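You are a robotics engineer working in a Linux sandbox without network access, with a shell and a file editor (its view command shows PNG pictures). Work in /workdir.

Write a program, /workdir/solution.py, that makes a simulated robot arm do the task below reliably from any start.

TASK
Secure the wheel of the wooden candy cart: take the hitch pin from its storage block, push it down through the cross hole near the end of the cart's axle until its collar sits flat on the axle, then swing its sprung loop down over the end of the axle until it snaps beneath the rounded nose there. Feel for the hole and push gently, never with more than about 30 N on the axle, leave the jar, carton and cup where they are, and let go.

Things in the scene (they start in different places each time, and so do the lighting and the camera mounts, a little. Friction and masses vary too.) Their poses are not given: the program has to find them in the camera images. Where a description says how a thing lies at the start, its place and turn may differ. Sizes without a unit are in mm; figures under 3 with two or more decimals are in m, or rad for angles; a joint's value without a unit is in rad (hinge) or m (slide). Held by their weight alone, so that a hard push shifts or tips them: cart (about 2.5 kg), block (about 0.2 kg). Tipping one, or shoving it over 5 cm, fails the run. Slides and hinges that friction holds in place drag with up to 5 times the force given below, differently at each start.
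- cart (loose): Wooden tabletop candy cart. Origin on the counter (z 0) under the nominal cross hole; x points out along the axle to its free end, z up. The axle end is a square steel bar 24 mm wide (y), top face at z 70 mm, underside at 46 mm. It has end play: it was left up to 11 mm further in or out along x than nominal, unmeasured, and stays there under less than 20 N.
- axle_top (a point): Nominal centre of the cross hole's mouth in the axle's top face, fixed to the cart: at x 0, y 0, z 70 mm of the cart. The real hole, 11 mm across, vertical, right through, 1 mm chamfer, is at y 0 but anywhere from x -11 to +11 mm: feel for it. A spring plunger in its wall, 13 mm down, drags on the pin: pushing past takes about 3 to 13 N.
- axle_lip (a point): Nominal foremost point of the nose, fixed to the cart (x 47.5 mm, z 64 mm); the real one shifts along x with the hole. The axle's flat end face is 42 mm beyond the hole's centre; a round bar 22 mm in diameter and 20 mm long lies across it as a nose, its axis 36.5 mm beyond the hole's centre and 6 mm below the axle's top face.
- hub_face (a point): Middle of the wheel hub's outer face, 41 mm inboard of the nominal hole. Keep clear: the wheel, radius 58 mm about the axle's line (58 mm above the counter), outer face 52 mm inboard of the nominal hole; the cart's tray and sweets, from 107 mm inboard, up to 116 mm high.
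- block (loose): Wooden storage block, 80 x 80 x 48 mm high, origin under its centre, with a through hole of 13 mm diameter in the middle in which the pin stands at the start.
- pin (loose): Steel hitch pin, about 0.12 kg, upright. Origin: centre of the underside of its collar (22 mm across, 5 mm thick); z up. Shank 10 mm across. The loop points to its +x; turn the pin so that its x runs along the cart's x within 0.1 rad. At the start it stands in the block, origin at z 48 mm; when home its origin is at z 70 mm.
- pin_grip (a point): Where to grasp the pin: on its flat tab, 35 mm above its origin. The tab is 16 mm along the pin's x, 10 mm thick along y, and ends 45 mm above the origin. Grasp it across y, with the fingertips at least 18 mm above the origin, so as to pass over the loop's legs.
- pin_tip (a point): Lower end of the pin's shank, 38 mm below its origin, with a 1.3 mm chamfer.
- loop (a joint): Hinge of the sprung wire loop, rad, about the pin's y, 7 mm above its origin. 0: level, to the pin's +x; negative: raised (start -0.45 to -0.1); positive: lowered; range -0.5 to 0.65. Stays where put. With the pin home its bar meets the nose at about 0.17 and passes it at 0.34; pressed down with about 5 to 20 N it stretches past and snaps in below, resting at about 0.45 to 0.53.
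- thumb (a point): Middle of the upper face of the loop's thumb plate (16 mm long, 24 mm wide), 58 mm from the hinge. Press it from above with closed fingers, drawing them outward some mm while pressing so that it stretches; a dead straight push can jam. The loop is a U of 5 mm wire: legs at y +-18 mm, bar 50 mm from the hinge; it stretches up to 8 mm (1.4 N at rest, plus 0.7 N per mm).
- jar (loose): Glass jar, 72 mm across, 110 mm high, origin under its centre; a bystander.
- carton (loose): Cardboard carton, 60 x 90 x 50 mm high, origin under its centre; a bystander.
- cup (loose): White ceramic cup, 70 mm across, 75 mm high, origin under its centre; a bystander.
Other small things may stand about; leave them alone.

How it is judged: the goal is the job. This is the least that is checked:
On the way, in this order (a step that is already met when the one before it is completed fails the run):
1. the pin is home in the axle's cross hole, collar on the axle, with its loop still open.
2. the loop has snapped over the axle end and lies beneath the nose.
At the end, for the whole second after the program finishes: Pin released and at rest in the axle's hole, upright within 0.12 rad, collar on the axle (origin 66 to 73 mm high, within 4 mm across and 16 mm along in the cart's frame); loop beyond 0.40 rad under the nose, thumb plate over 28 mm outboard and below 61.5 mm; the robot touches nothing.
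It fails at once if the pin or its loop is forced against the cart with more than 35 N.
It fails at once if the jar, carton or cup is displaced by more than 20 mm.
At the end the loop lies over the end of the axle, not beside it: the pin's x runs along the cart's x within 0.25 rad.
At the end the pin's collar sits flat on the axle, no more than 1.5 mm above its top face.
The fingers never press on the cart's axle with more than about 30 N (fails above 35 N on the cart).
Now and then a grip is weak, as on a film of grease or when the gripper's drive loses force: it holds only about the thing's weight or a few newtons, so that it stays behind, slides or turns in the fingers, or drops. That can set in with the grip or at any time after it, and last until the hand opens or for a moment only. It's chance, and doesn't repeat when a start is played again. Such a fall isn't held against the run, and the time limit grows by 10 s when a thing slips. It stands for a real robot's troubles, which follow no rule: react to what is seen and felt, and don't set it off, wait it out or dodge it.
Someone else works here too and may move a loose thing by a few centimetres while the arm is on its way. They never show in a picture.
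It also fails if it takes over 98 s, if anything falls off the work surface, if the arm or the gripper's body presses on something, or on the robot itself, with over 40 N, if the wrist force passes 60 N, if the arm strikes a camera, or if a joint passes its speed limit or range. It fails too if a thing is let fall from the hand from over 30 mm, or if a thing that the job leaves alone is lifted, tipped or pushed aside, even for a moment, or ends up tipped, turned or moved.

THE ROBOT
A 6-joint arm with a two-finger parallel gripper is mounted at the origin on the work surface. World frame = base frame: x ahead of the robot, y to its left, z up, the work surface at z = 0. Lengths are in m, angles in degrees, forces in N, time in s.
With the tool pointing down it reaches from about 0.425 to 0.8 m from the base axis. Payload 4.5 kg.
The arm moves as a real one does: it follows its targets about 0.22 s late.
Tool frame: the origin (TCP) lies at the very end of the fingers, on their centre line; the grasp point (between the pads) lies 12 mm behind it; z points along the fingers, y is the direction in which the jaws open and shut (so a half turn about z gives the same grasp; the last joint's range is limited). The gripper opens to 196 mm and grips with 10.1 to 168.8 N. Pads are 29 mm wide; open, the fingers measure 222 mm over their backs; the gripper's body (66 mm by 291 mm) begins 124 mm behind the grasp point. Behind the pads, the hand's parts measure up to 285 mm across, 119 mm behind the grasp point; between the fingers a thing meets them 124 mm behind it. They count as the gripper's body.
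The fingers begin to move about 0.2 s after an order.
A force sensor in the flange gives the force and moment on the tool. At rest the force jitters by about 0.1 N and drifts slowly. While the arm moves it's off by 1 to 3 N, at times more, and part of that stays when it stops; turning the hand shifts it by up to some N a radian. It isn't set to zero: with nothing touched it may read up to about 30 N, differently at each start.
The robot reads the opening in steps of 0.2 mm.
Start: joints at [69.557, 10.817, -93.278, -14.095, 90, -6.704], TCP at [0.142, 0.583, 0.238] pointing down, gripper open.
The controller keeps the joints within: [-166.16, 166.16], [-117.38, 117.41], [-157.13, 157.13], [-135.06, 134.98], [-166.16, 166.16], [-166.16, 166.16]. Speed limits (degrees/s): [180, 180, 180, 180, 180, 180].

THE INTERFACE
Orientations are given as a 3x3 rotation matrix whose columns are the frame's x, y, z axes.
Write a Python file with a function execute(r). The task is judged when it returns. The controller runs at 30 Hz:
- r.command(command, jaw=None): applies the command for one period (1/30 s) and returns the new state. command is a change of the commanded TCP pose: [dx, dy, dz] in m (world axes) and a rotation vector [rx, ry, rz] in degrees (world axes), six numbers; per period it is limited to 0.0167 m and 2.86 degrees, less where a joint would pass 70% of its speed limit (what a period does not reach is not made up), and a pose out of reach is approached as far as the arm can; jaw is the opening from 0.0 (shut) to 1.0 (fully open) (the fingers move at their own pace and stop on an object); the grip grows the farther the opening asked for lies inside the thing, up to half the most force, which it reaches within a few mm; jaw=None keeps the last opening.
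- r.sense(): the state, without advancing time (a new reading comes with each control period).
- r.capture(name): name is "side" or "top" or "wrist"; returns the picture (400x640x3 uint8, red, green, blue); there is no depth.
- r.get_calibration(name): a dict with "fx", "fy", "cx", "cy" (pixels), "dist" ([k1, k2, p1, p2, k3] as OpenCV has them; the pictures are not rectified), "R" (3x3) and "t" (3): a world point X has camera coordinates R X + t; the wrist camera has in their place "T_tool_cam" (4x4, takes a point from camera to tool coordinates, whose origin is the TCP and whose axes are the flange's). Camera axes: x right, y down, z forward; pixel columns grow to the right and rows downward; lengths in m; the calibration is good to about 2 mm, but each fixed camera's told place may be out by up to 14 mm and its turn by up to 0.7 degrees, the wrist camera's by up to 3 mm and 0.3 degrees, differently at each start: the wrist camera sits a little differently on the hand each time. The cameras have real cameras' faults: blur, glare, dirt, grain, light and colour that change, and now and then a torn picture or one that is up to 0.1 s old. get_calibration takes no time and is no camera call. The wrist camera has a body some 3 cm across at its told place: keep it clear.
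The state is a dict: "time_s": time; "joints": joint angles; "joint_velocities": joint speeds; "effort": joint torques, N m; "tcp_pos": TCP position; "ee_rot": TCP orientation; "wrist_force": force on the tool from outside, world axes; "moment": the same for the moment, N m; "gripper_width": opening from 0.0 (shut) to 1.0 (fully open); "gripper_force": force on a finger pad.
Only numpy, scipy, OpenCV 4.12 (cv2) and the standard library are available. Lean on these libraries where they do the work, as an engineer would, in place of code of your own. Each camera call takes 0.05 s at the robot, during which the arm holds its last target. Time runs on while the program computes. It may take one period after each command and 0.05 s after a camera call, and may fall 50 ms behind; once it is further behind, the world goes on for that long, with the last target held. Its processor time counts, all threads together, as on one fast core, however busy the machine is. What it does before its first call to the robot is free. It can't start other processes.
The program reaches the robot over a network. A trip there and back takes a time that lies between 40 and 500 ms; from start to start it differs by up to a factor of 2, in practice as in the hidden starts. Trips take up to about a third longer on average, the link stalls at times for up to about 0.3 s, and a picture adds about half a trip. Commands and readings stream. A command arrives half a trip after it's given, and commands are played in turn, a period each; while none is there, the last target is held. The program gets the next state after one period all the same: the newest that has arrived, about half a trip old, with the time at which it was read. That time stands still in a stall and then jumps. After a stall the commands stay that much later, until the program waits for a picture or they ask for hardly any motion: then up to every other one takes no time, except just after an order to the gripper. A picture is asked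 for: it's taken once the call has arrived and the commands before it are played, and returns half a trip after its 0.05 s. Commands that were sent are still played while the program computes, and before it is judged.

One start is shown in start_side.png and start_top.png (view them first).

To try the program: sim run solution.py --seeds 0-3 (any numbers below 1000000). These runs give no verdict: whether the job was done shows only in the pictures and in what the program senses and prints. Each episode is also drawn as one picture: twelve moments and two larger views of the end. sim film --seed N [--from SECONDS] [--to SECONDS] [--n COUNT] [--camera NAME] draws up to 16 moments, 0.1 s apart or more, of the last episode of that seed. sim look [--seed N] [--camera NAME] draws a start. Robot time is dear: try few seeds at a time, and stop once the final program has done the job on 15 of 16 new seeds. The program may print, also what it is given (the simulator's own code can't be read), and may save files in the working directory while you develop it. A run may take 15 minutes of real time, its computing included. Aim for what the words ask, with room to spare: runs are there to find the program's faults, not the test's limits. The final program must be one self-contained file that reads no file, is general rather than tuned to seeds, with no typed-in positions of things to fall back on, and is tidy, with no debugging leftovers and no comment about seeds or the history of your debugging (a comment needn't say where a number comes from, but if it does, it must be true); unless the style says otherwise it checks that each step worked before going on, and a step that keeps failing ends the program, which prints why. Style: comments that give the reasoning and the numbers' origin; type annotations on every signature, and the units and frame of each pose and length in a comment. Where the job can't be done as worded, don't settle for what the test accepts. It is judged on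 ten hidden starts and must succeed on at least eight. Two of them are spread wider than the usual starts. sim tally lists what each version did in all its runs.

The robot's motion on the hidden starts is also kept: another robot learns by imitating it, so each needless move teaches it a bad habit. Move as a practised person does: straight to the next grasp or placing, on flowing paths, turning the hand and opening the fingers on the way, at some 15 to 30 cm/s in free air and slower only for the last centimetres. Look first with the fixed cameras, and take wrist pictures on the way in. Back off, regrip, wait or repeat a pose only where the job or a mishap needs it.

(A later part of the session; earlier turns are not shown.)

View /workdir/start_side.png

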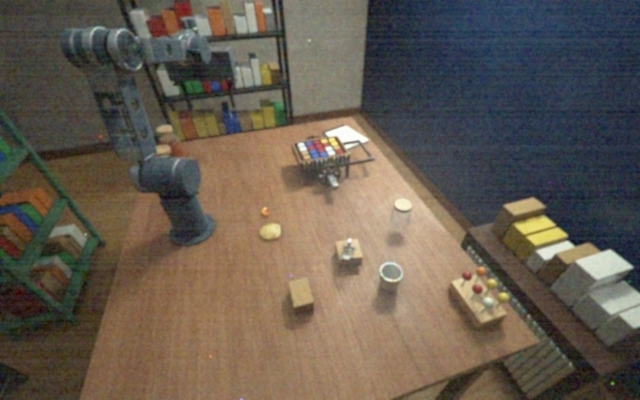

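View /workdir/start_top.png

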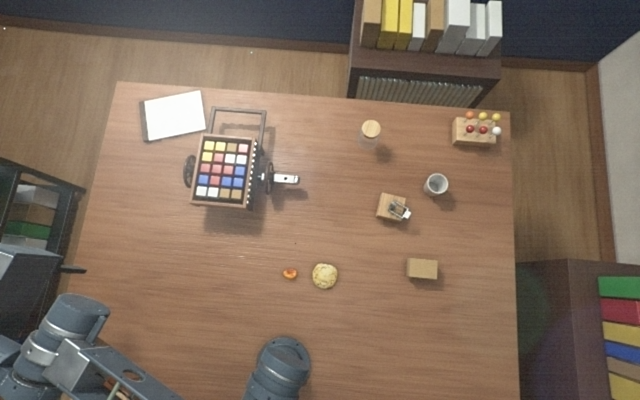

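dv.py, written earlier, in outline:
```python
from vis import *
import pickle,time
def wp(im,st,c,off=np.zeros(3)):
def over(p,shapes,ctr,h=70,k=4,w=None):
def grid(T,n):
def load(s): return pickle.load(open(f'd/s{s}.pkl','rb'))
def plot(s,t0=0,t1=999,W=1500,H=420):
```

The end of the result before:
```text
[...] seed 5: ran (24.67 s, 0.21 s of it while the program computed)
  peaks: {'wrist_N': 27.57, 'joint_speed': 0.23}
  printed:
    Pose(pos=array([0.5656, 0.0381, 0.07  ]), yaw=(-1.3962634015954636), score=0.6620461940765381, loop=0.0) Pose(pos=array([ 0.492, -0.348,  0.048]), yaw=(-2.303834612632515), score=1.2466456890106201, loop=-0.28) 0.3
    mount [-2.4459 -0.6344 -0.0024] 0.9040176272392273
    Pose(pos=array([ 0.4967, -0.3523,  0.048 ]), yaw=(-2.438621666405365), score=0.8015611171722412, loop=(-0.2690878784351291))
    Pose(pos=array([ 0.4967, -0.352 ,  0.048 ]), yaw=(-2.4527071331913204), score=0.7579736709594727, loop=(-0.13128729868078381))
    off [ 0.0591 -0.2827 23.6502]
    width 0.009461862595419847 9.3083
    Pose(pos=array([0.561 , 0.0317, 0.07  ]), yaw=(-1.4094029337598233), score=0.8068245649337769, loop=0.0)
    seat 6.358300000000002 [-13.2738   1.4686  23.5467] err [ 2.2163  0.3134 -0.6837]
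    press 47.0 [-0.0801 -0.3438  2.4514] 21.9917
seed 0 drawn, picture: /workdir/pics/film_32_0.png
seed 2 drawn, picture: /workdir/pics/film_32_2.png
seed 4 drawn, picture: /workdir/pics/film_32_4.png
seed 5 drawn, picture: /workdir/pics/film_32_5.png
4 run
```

```bash
cd /workdir; python3 - <<'E'
from dv import *
def cr(s): return [cv2.resize(p[0][110:290,240:360,::-1],None,fx=2.6,fy=2.6,interpolation=cv2.INTER_CUBIC) for p in load(s)[1] if p[3]=='wrist']
cv2.imwrite('m.png',grid(sum([cr(s) for s in (0,2,4,5)],[]),6))
cv2.imwrite('m2.png',np.vstack([plot(s,4) for s in (0,2,4,5)]))
E
```

View /workdir/m.png

View /workdir/m2.png

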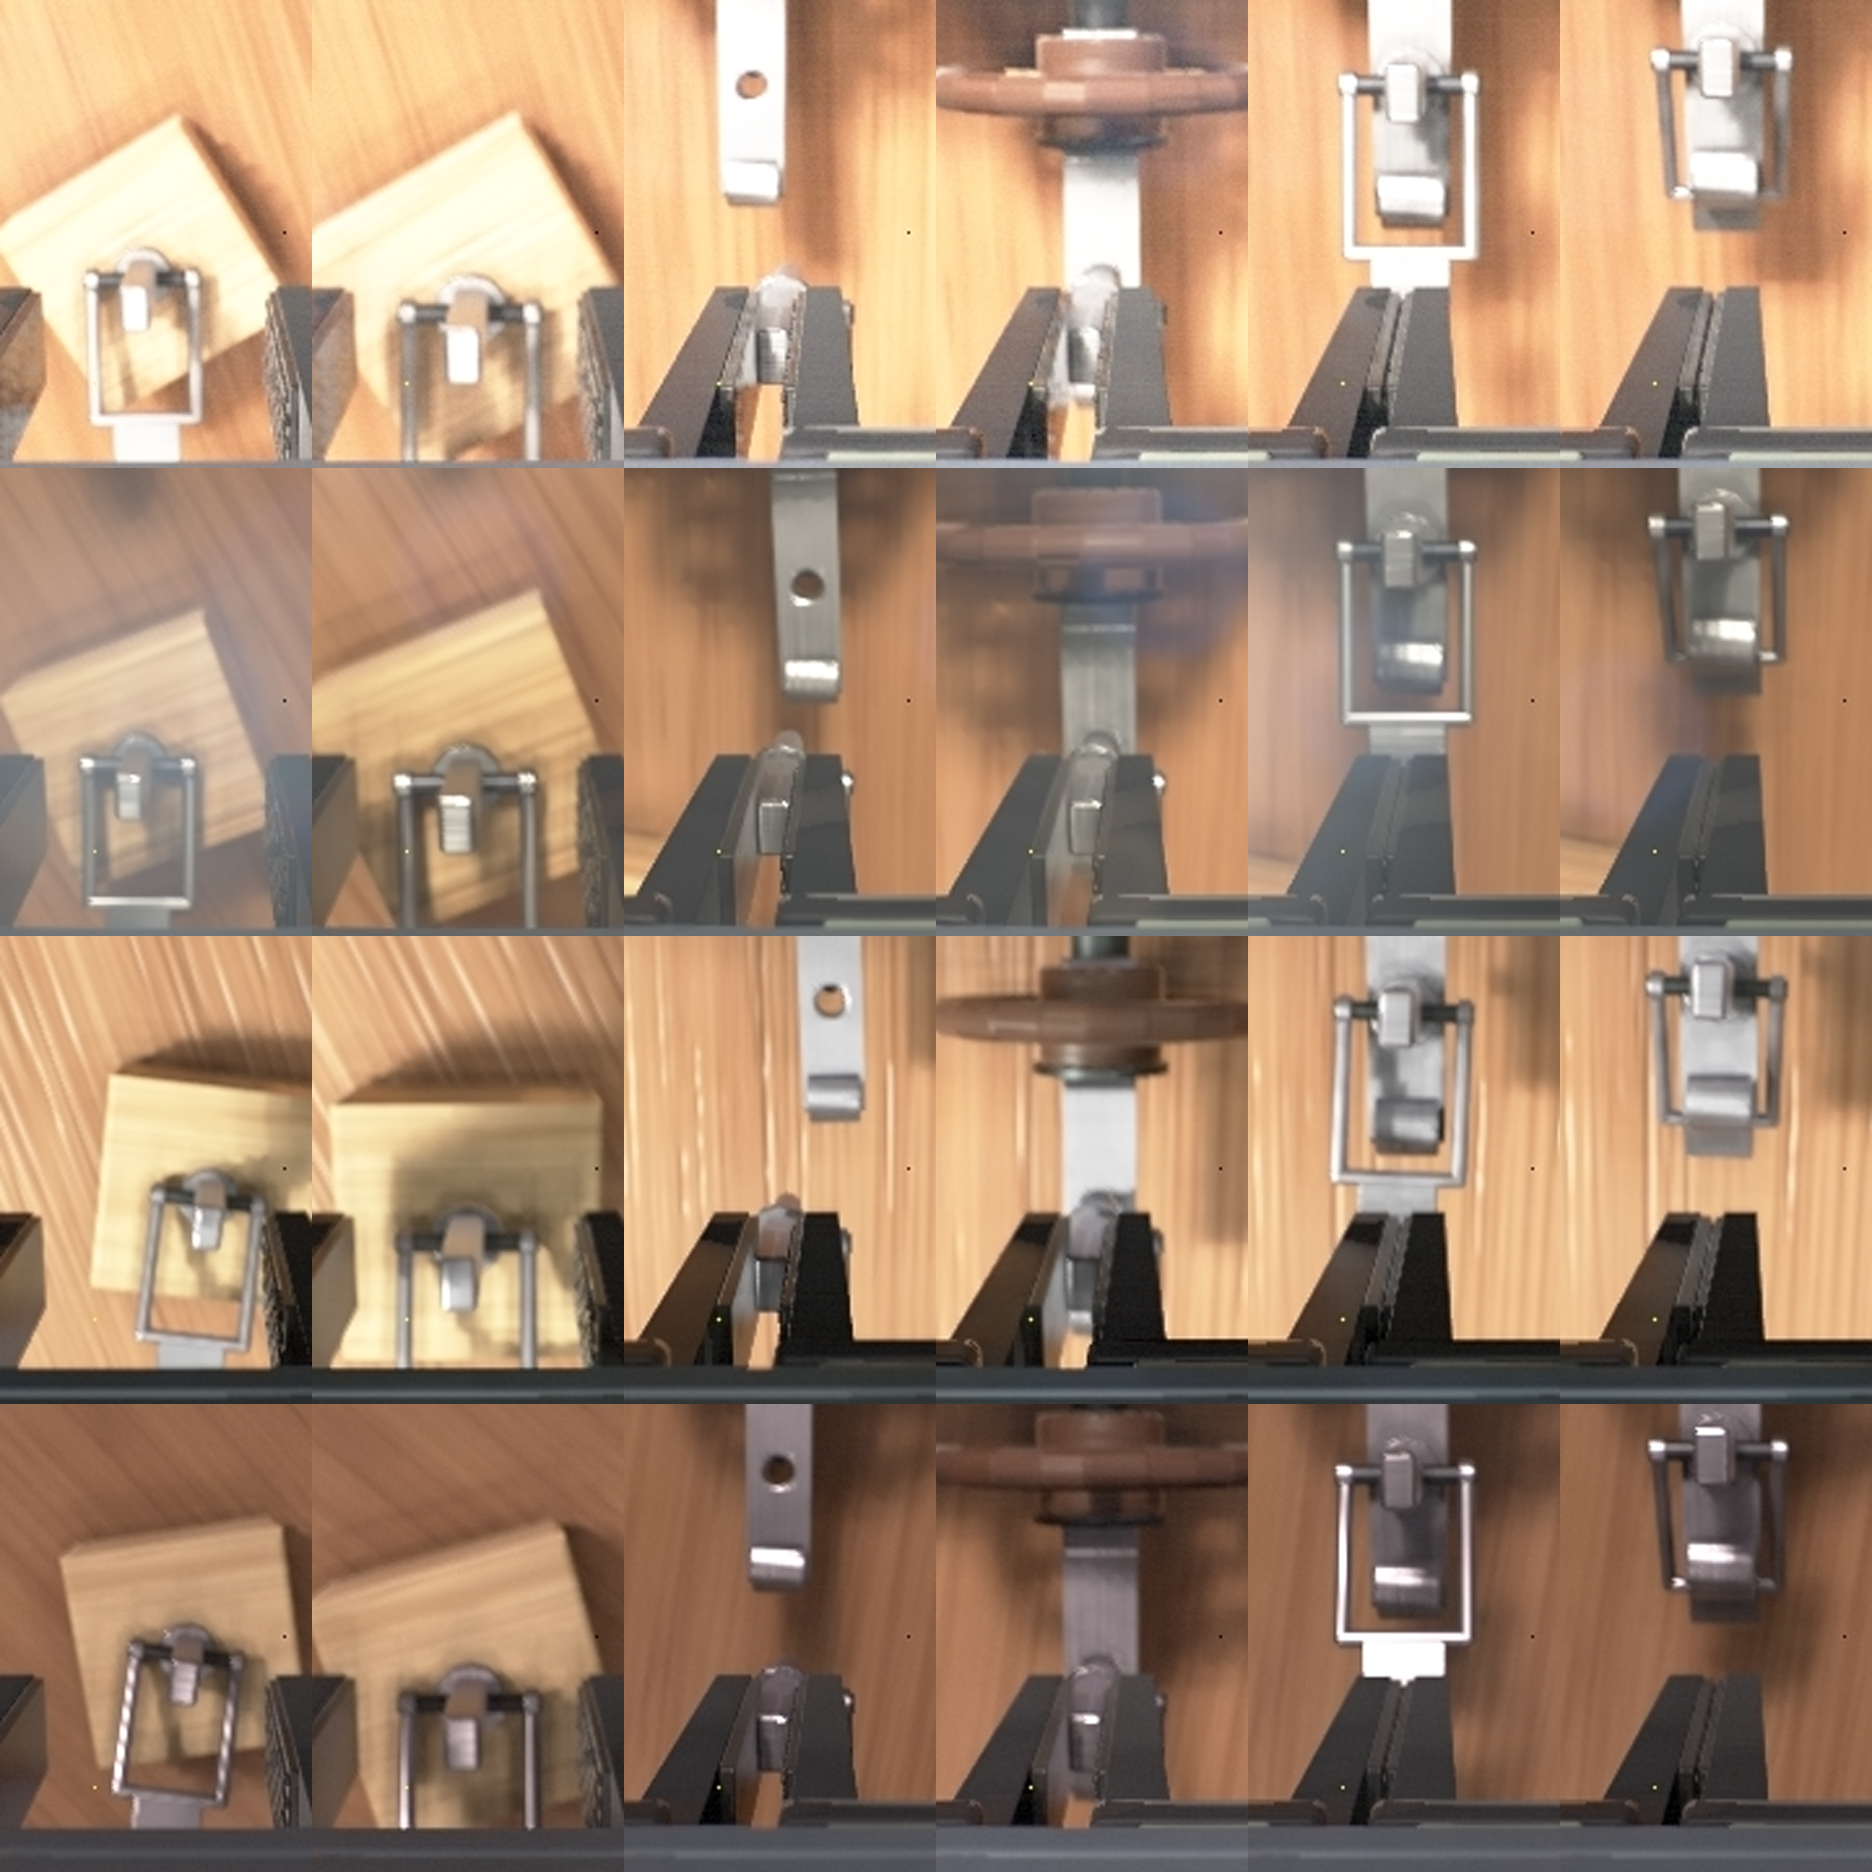

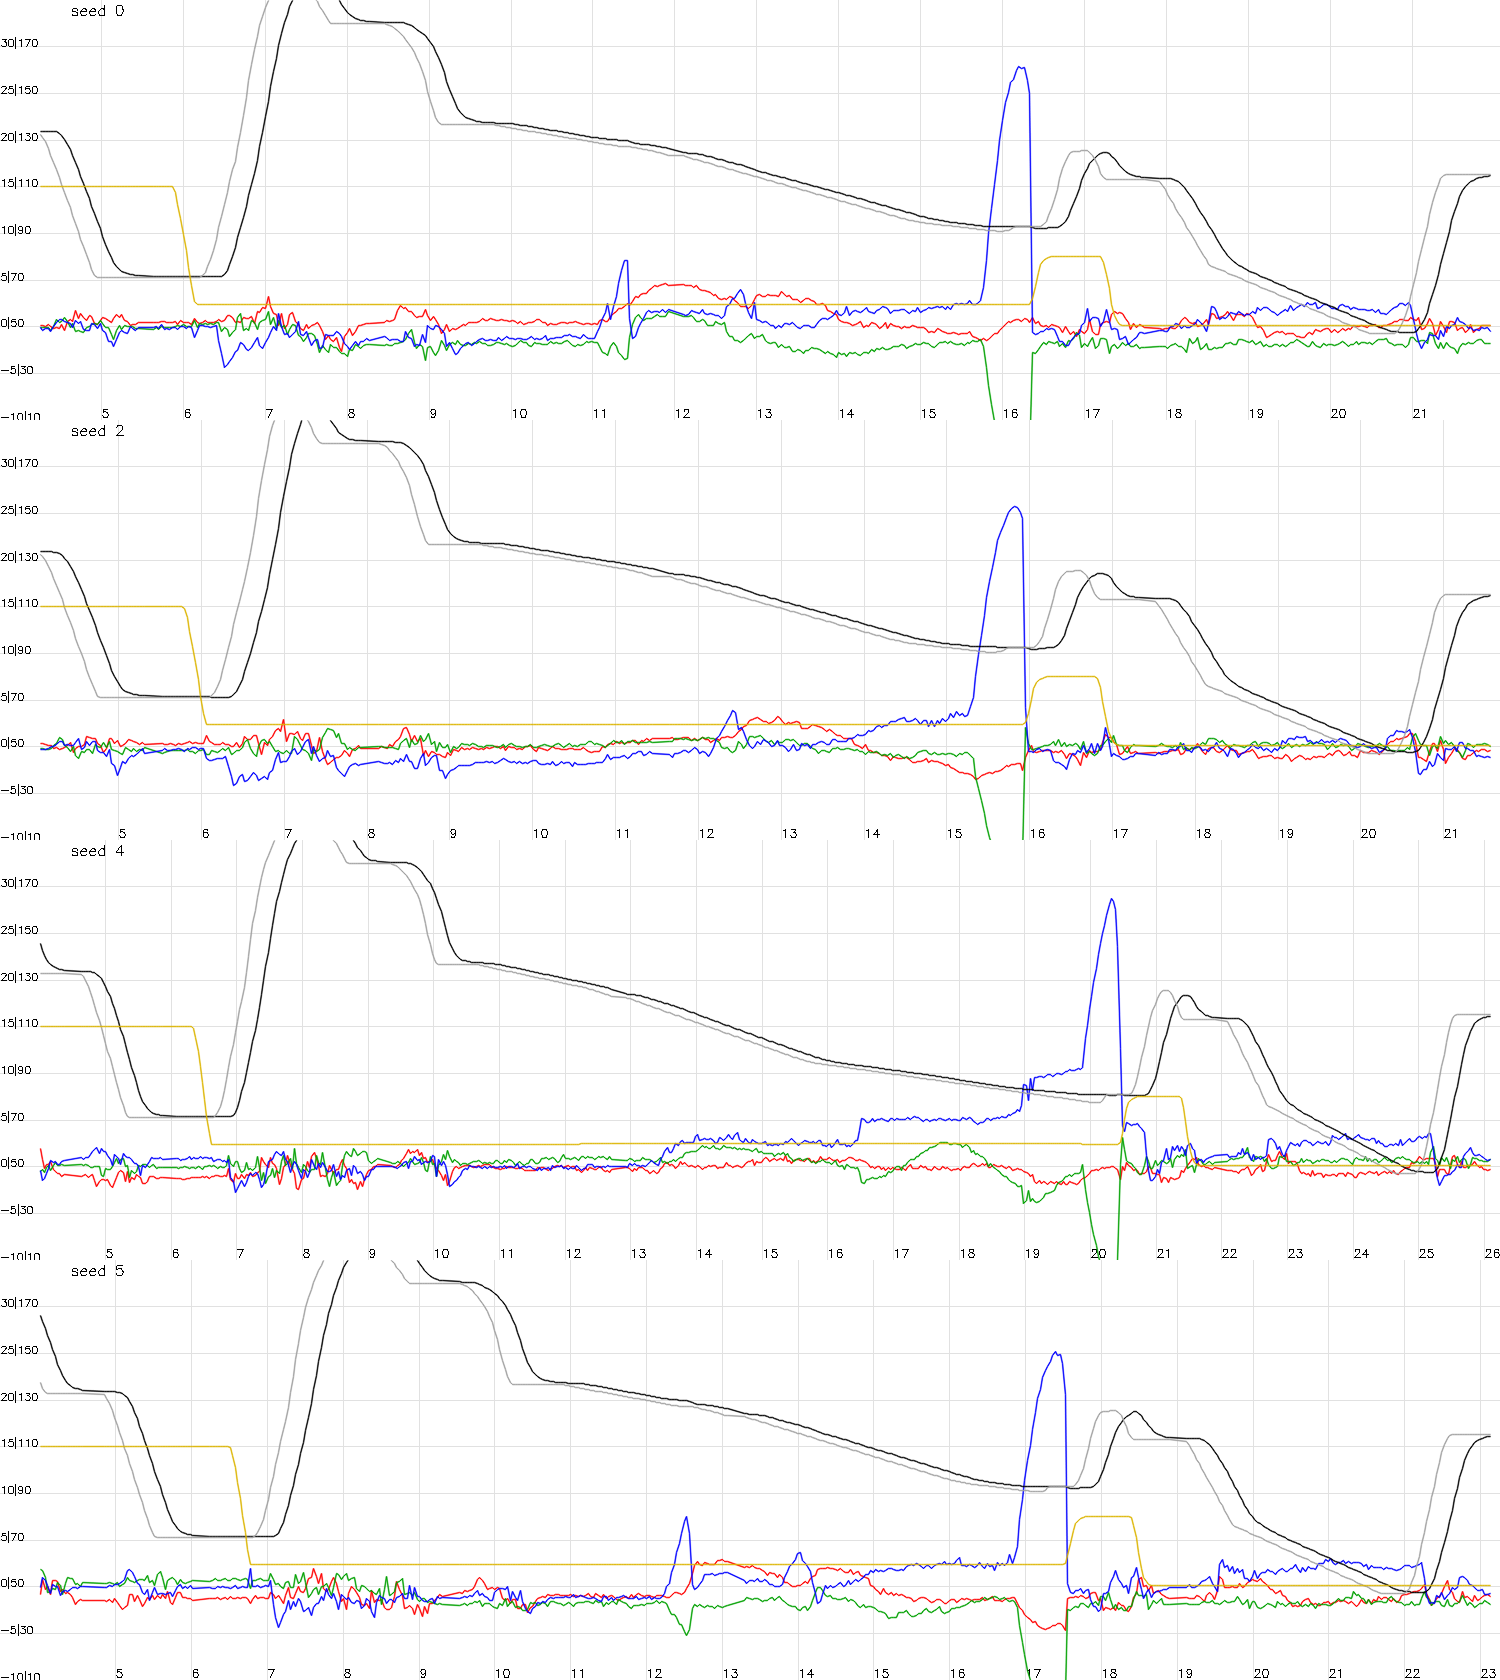

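```bash
cd /workdir; cat > t7.py <<'E'
from dv import *
T=[]
for s in (0,2,4,5):
    log,P=load(s); im,_,c,_=P[0]; top=Picture(im,c,c['R'].T,-c['R'].T@c['t'],[]); cart=find_cart(top); pin=find_blocks(top,cart)[0]
    st=P[1][1]; e,_=mount_error(wp(*P[1][:3]),st['tcp_pos'],st['ee_rot'],st['gripper_width']*.196)
    W=[wp(*p[:3],e) for p in P[1:]]
    p1=find_pin(W[0],pin,.055,.4); p2=find_pin(W[1],p1,.01,.1); h=find_hole(W[2],cart,.055,.21)
    off=P[2][1]['ee_rot'].T@(p2.pos-P[2][1]['tcp_pos']); off[1]=0
    Rh=turn(2,h.yaw).T
    out=[]
    for z in (.125,.115,.105,.097):
        l=next(l[0] for l in log if l[0]['time_s']>P[3][1]['time_s'] and l[0]['tcp_pos'][2]<z)
        out.append((Rh@(l['tcp_pos']+l['ee_rot']@off-h.pos)*1e3)[:2].round(1))
    p3=find_pin(W[4],h,.01,.1)
    print(s,*out,'seated pin',(Rh@(p3.pos-h.pos)*1e3).round(1),round(p3.loop,2),round(p1.loop,2),round(p2.loop,2),round(p3.score,2))
    print([ (round(l[0]['time_s'],1),round(l[0]['gripper_force'],1)) for l in log[150:600:25]])
    ax=place(AXLE+HOLE,h.pos,turn(2,h.yaw))
    T+=[over(W[0],[stored_pin(p1)],p1.pos+.03*heading(p1.yaw),52,5,35),over(W[1],[stored_pin(p2)],p2.pos+.02*heading(p1.yaw),52,5,35),over(W[2],[ax],h.pos+.015*heading(h.yaw),52,5,35),over(W[4],[stored_pin(p3),ax],h.pos+.03*heading(h.yaw),52,5,35),over(W[5],[stored_pin(replace(p3,loop=.5)),ax],h.pos+.03*heading(h.yaw),52,5,35)]
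cv2.imwrite('m.png',grid(T,5))
E
python3 t7.py
```

View /workdir/m.png

```text
0 [0.6 0.5] [1.6 1. ] [2.3 1.4] [2.4 1.3] seated pin [1.7 0.8 0. ] -0.25 -0.2 -0.18 0.75
[(5.7, 0.0), (6.5, 84.3), (7.3, 84.3), (8.2, 84.3), (9.2, 84.3), (10.0, 84.3), (10.8, 84.3), (11.7, 84.3), (12.6, 84.3), (13.5, 84.3), (14.3, 84.3), (15.1, 84.3), (16.0, 84.5), (16.8, 0.0), (17.6, 0.0), (18.6, 0.8), (19.4, 0.8), (20.3, 0.8)]
2 [-0.   0.1] [0.3 0.1] [1.1 0.3] [1.2 0.3] seated pin [ 1.7 -0.   0. ] -0.09 -0.07 -0.03 0.51
[(5.7, 0.0), (6.6, 84.2), (7.4, 84.2), (8.4, 84.2), (9.2, 84.2), (10.1, 84.2), (10.9, 84.2), (11.9, 84.3), (12.8, 84.3), (13.6, 84.2), (14.4, 84.2), (15.2, 84.2), (16.1, 0.0), (16.9, 0.0), (17.9, 0.0), (18.8, 0.1), (19.6, 0.5), (20.4, 1.3)]
4 [-0.2  0.1] [-0.2  0.3] [-0.2  0.4] [-0.2  0.6] seated pin [1.2 0.2 0. ] -0.11 -0.28 -0.24 0.72
[(5.5, 0.0), (6.5, 0.0), (7.4, 84.4), (8.2, 84.4), (9.0, 84.4), (10.0, 84.4), (10.9, 84.4), (11.7, 84.4), (12.5, 37.0), (13.6, 37.0), (14.4, 37.0), (15.2, 37.0), (16.1, 37.0), (16.9, 37.0), (17.7, 37.0), (18.6, 37.0), (19.4, 37.0), (20.2, 91.2)]
5 [ 0.4 -0.2] [ 1.5 -0.2] [2. 0.] [ 2.1 -0.1] seated pin [ 1.4 -0.2  0. ] -0.37 -0.27 -0.13 0.73
[(5.6, 0.0), (6.6, 0.0), (7.4, 84.4), (8.3, 84.4), (9.1, 84.4), (10.1, 84.4), (11.0, 84.4), (11.8, 84.4), (12.6, 84.4), (13.7, 84.4), (14.5, 84.4), (15.3, 84.4), (16.2, 84.4), (17.0, 84.4), (17.8, 0.0), (18.7, 0.0), (19.7, 1.0), (20.5, 0.8)]
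```

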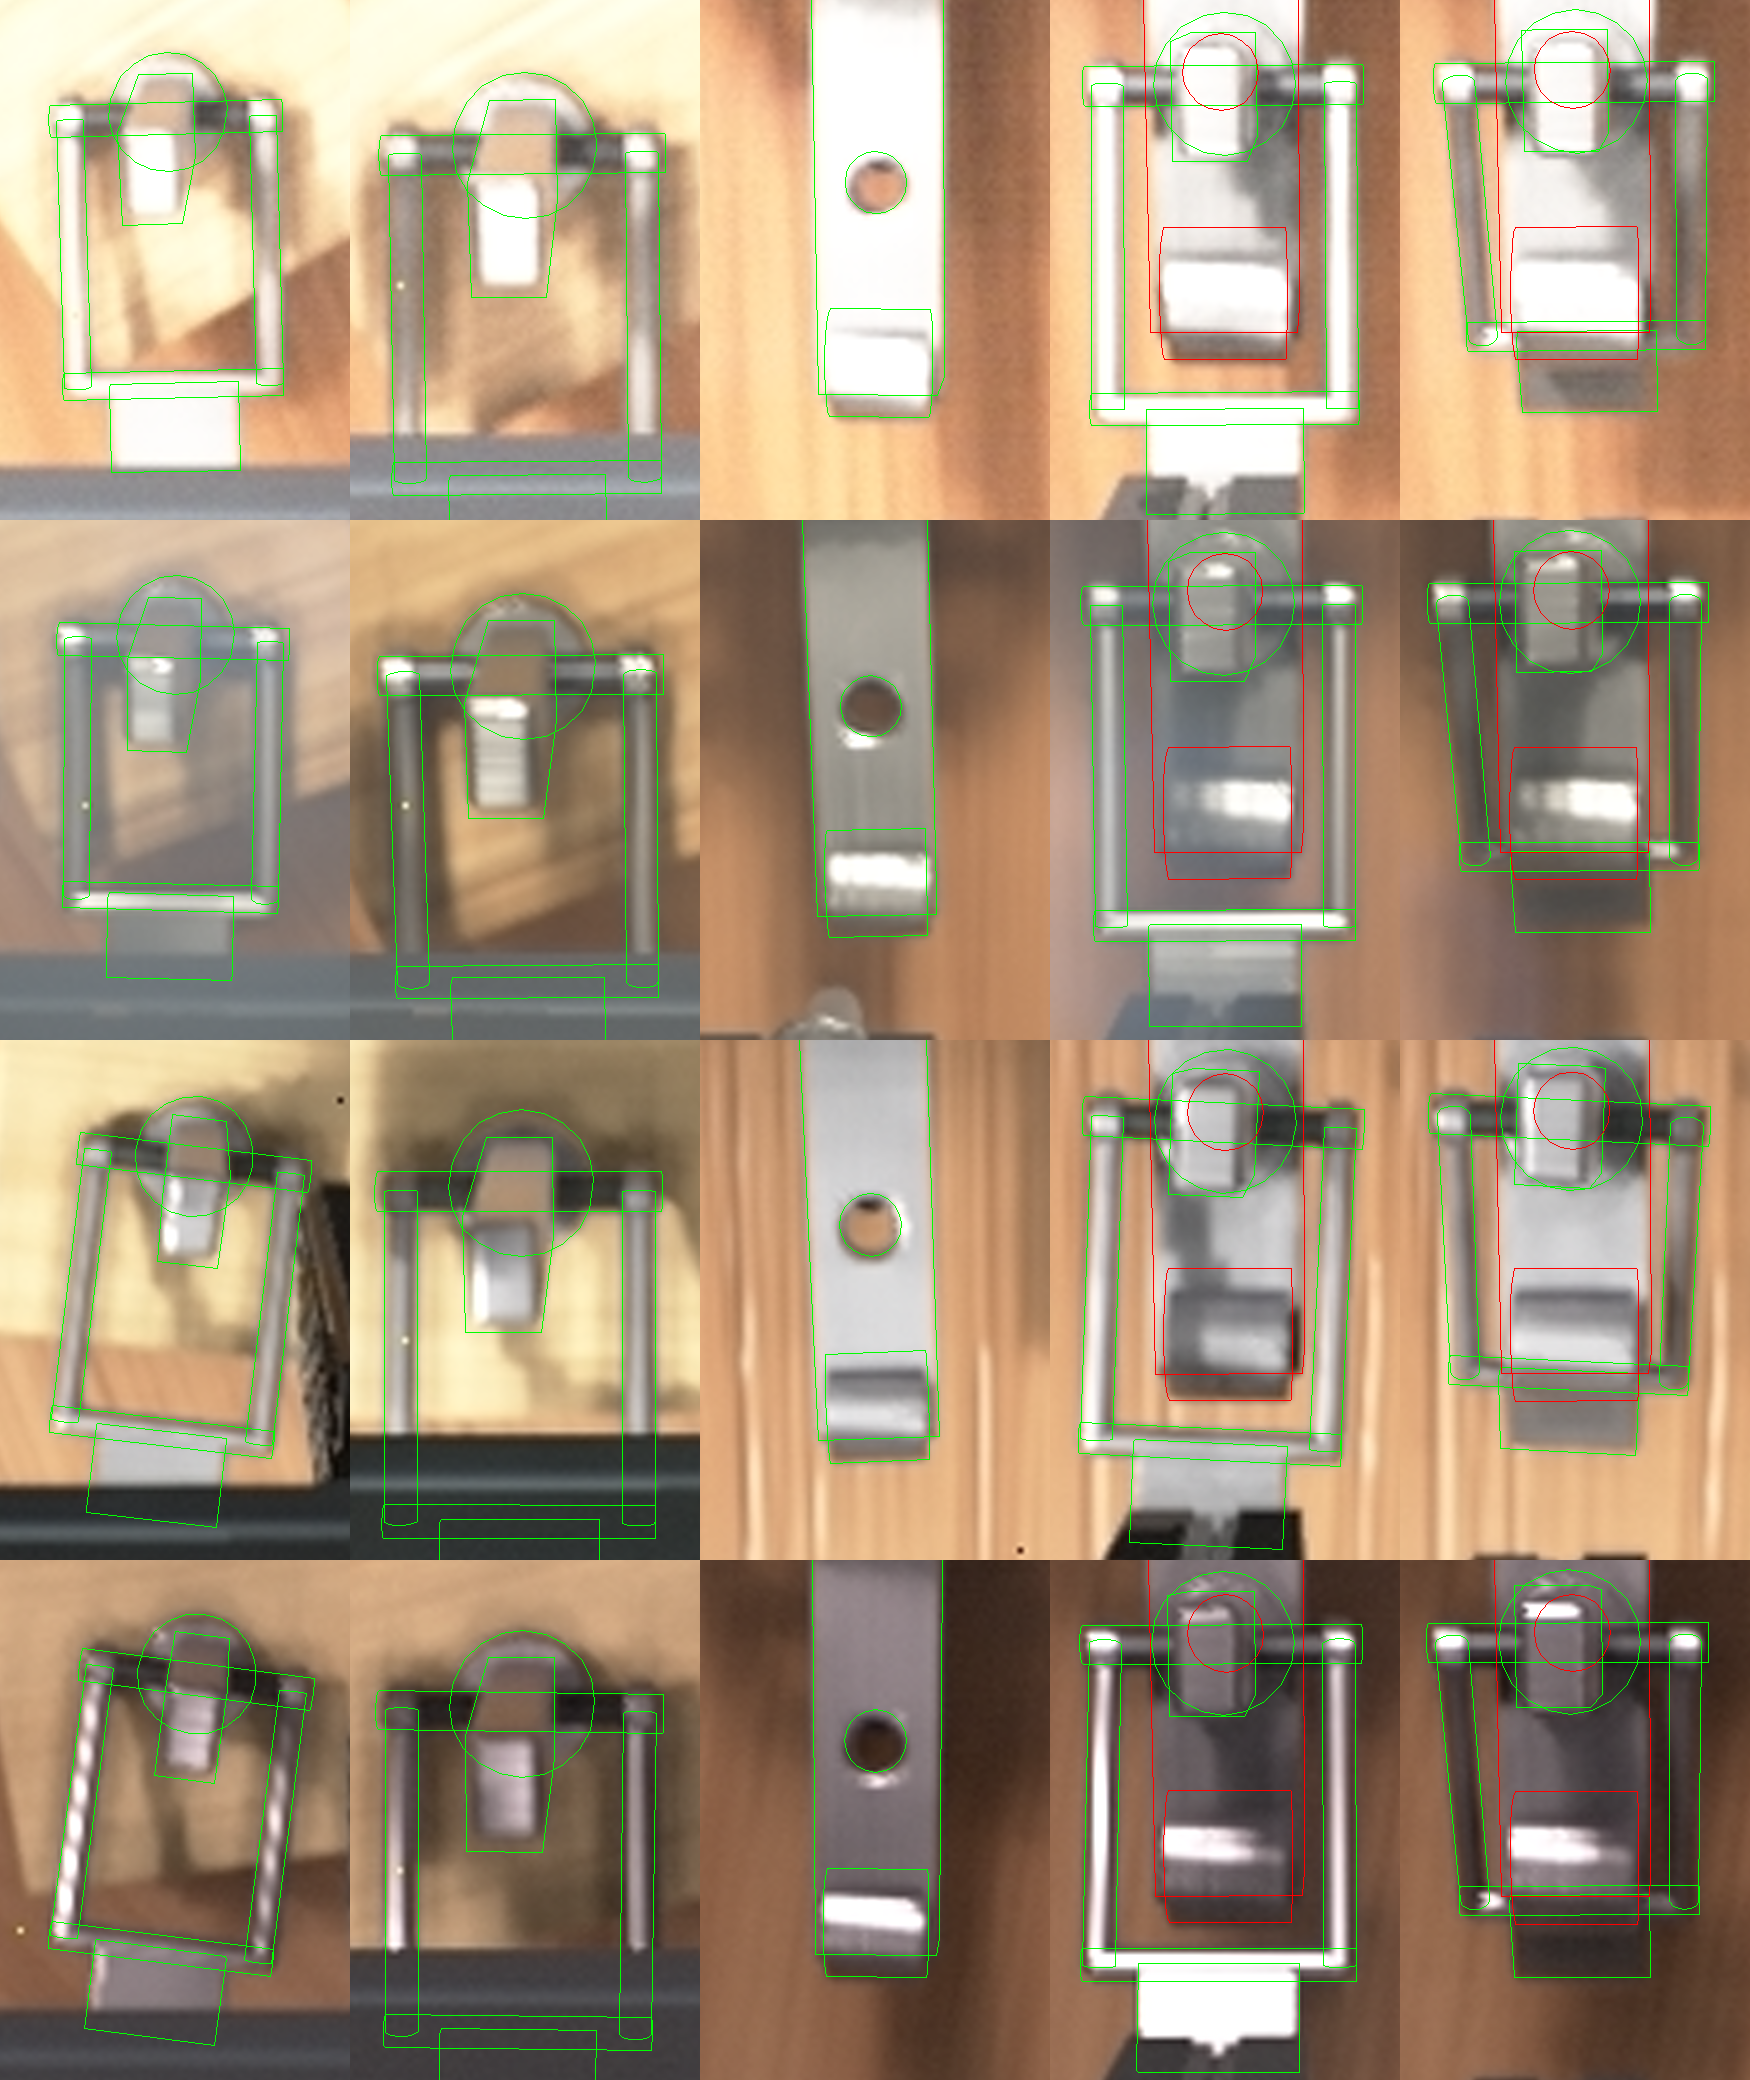

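```bash
cd /workdir; cat > t8.py <<'E'
from dv import *
T=[];S=[]
for s in (0,2,4,5):
    log,P=load(s)
    st=P[1][1]; e,_=mount_error(wp(*P[1][:3]),st['tcp_pos'],st['ee_rot'],st['gripper_width']*.196)
    p=wp(*P[3][:3],e); st=P[3][1]; R=st['ee_rot']; tcp=st['tcp_pos']
    pl=Plan(p,tcp-.02*UP,np.arctan2(R[1,0],R[0,0]),(.04,.025),.0007)
    seen=(1-cv2.dilate(pl.draw(p.hand),np.ones((3,3))))[...,None]
    def shp(sl,pi):
        Q=turn(1,pi); return place(place(pin_shape(-.25)+PIN_SHANK,np.array([0,0,-.012])*-1+Q@[0,0,-.0355-sl],Q),tcp,R@np.diag([-1,1,-1.]))
    f=edges(pl.steel,.8)*seen
    M=np.zeros((11,15));t=time.time()
    for i,sl in enumerate(np.arange(-10,21,3)):
        for j,pi in enumerate(np.arange(-.12,.31,.03)):
            o=edges(pl.draw(shp(sl*MM,pi)),1)*seen; M[i,j]=(level(f,.08)*o).sum()/np.sqrt(np.linalg.norm(o,axis=-1).sum()+1)
    i,j=np.unravel_index(M.argmax(),M.shape); print(s,-10+3*i,-.12+.03*j,M.max(),time.time()-t)
    g=lambda a:cv2.cvtColor(cv2.resize(cv2.normalize(a,None,0,255,cv2.NORM_MINMAX).astype(np.uint8),(400,480),interpolation=cv2.INTER_NEAREST),cv2.COLOR_GRAY2BGR)
    T+=[over(p,[shp(0,0),p.hand[:2]],tcp,30,8,25),g(pl.steel.T[::-1]),g(pl.light.T[::-1]),g(np.maximum(M,0))]
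cv2.imwrite('m.png',grid(T,4))
E
python3 t8.py
```

View /workdir/m.png

```text
0 5 0.0 6.913038730621338 0.24149346351623535
2 2 0.0 8.506397247314453 0.20992302894592285
4 8 -0.09 5.986026763916016 0.22133231163024902
5 8 -0.03 7.52707576751709 0.2217559814453125
```

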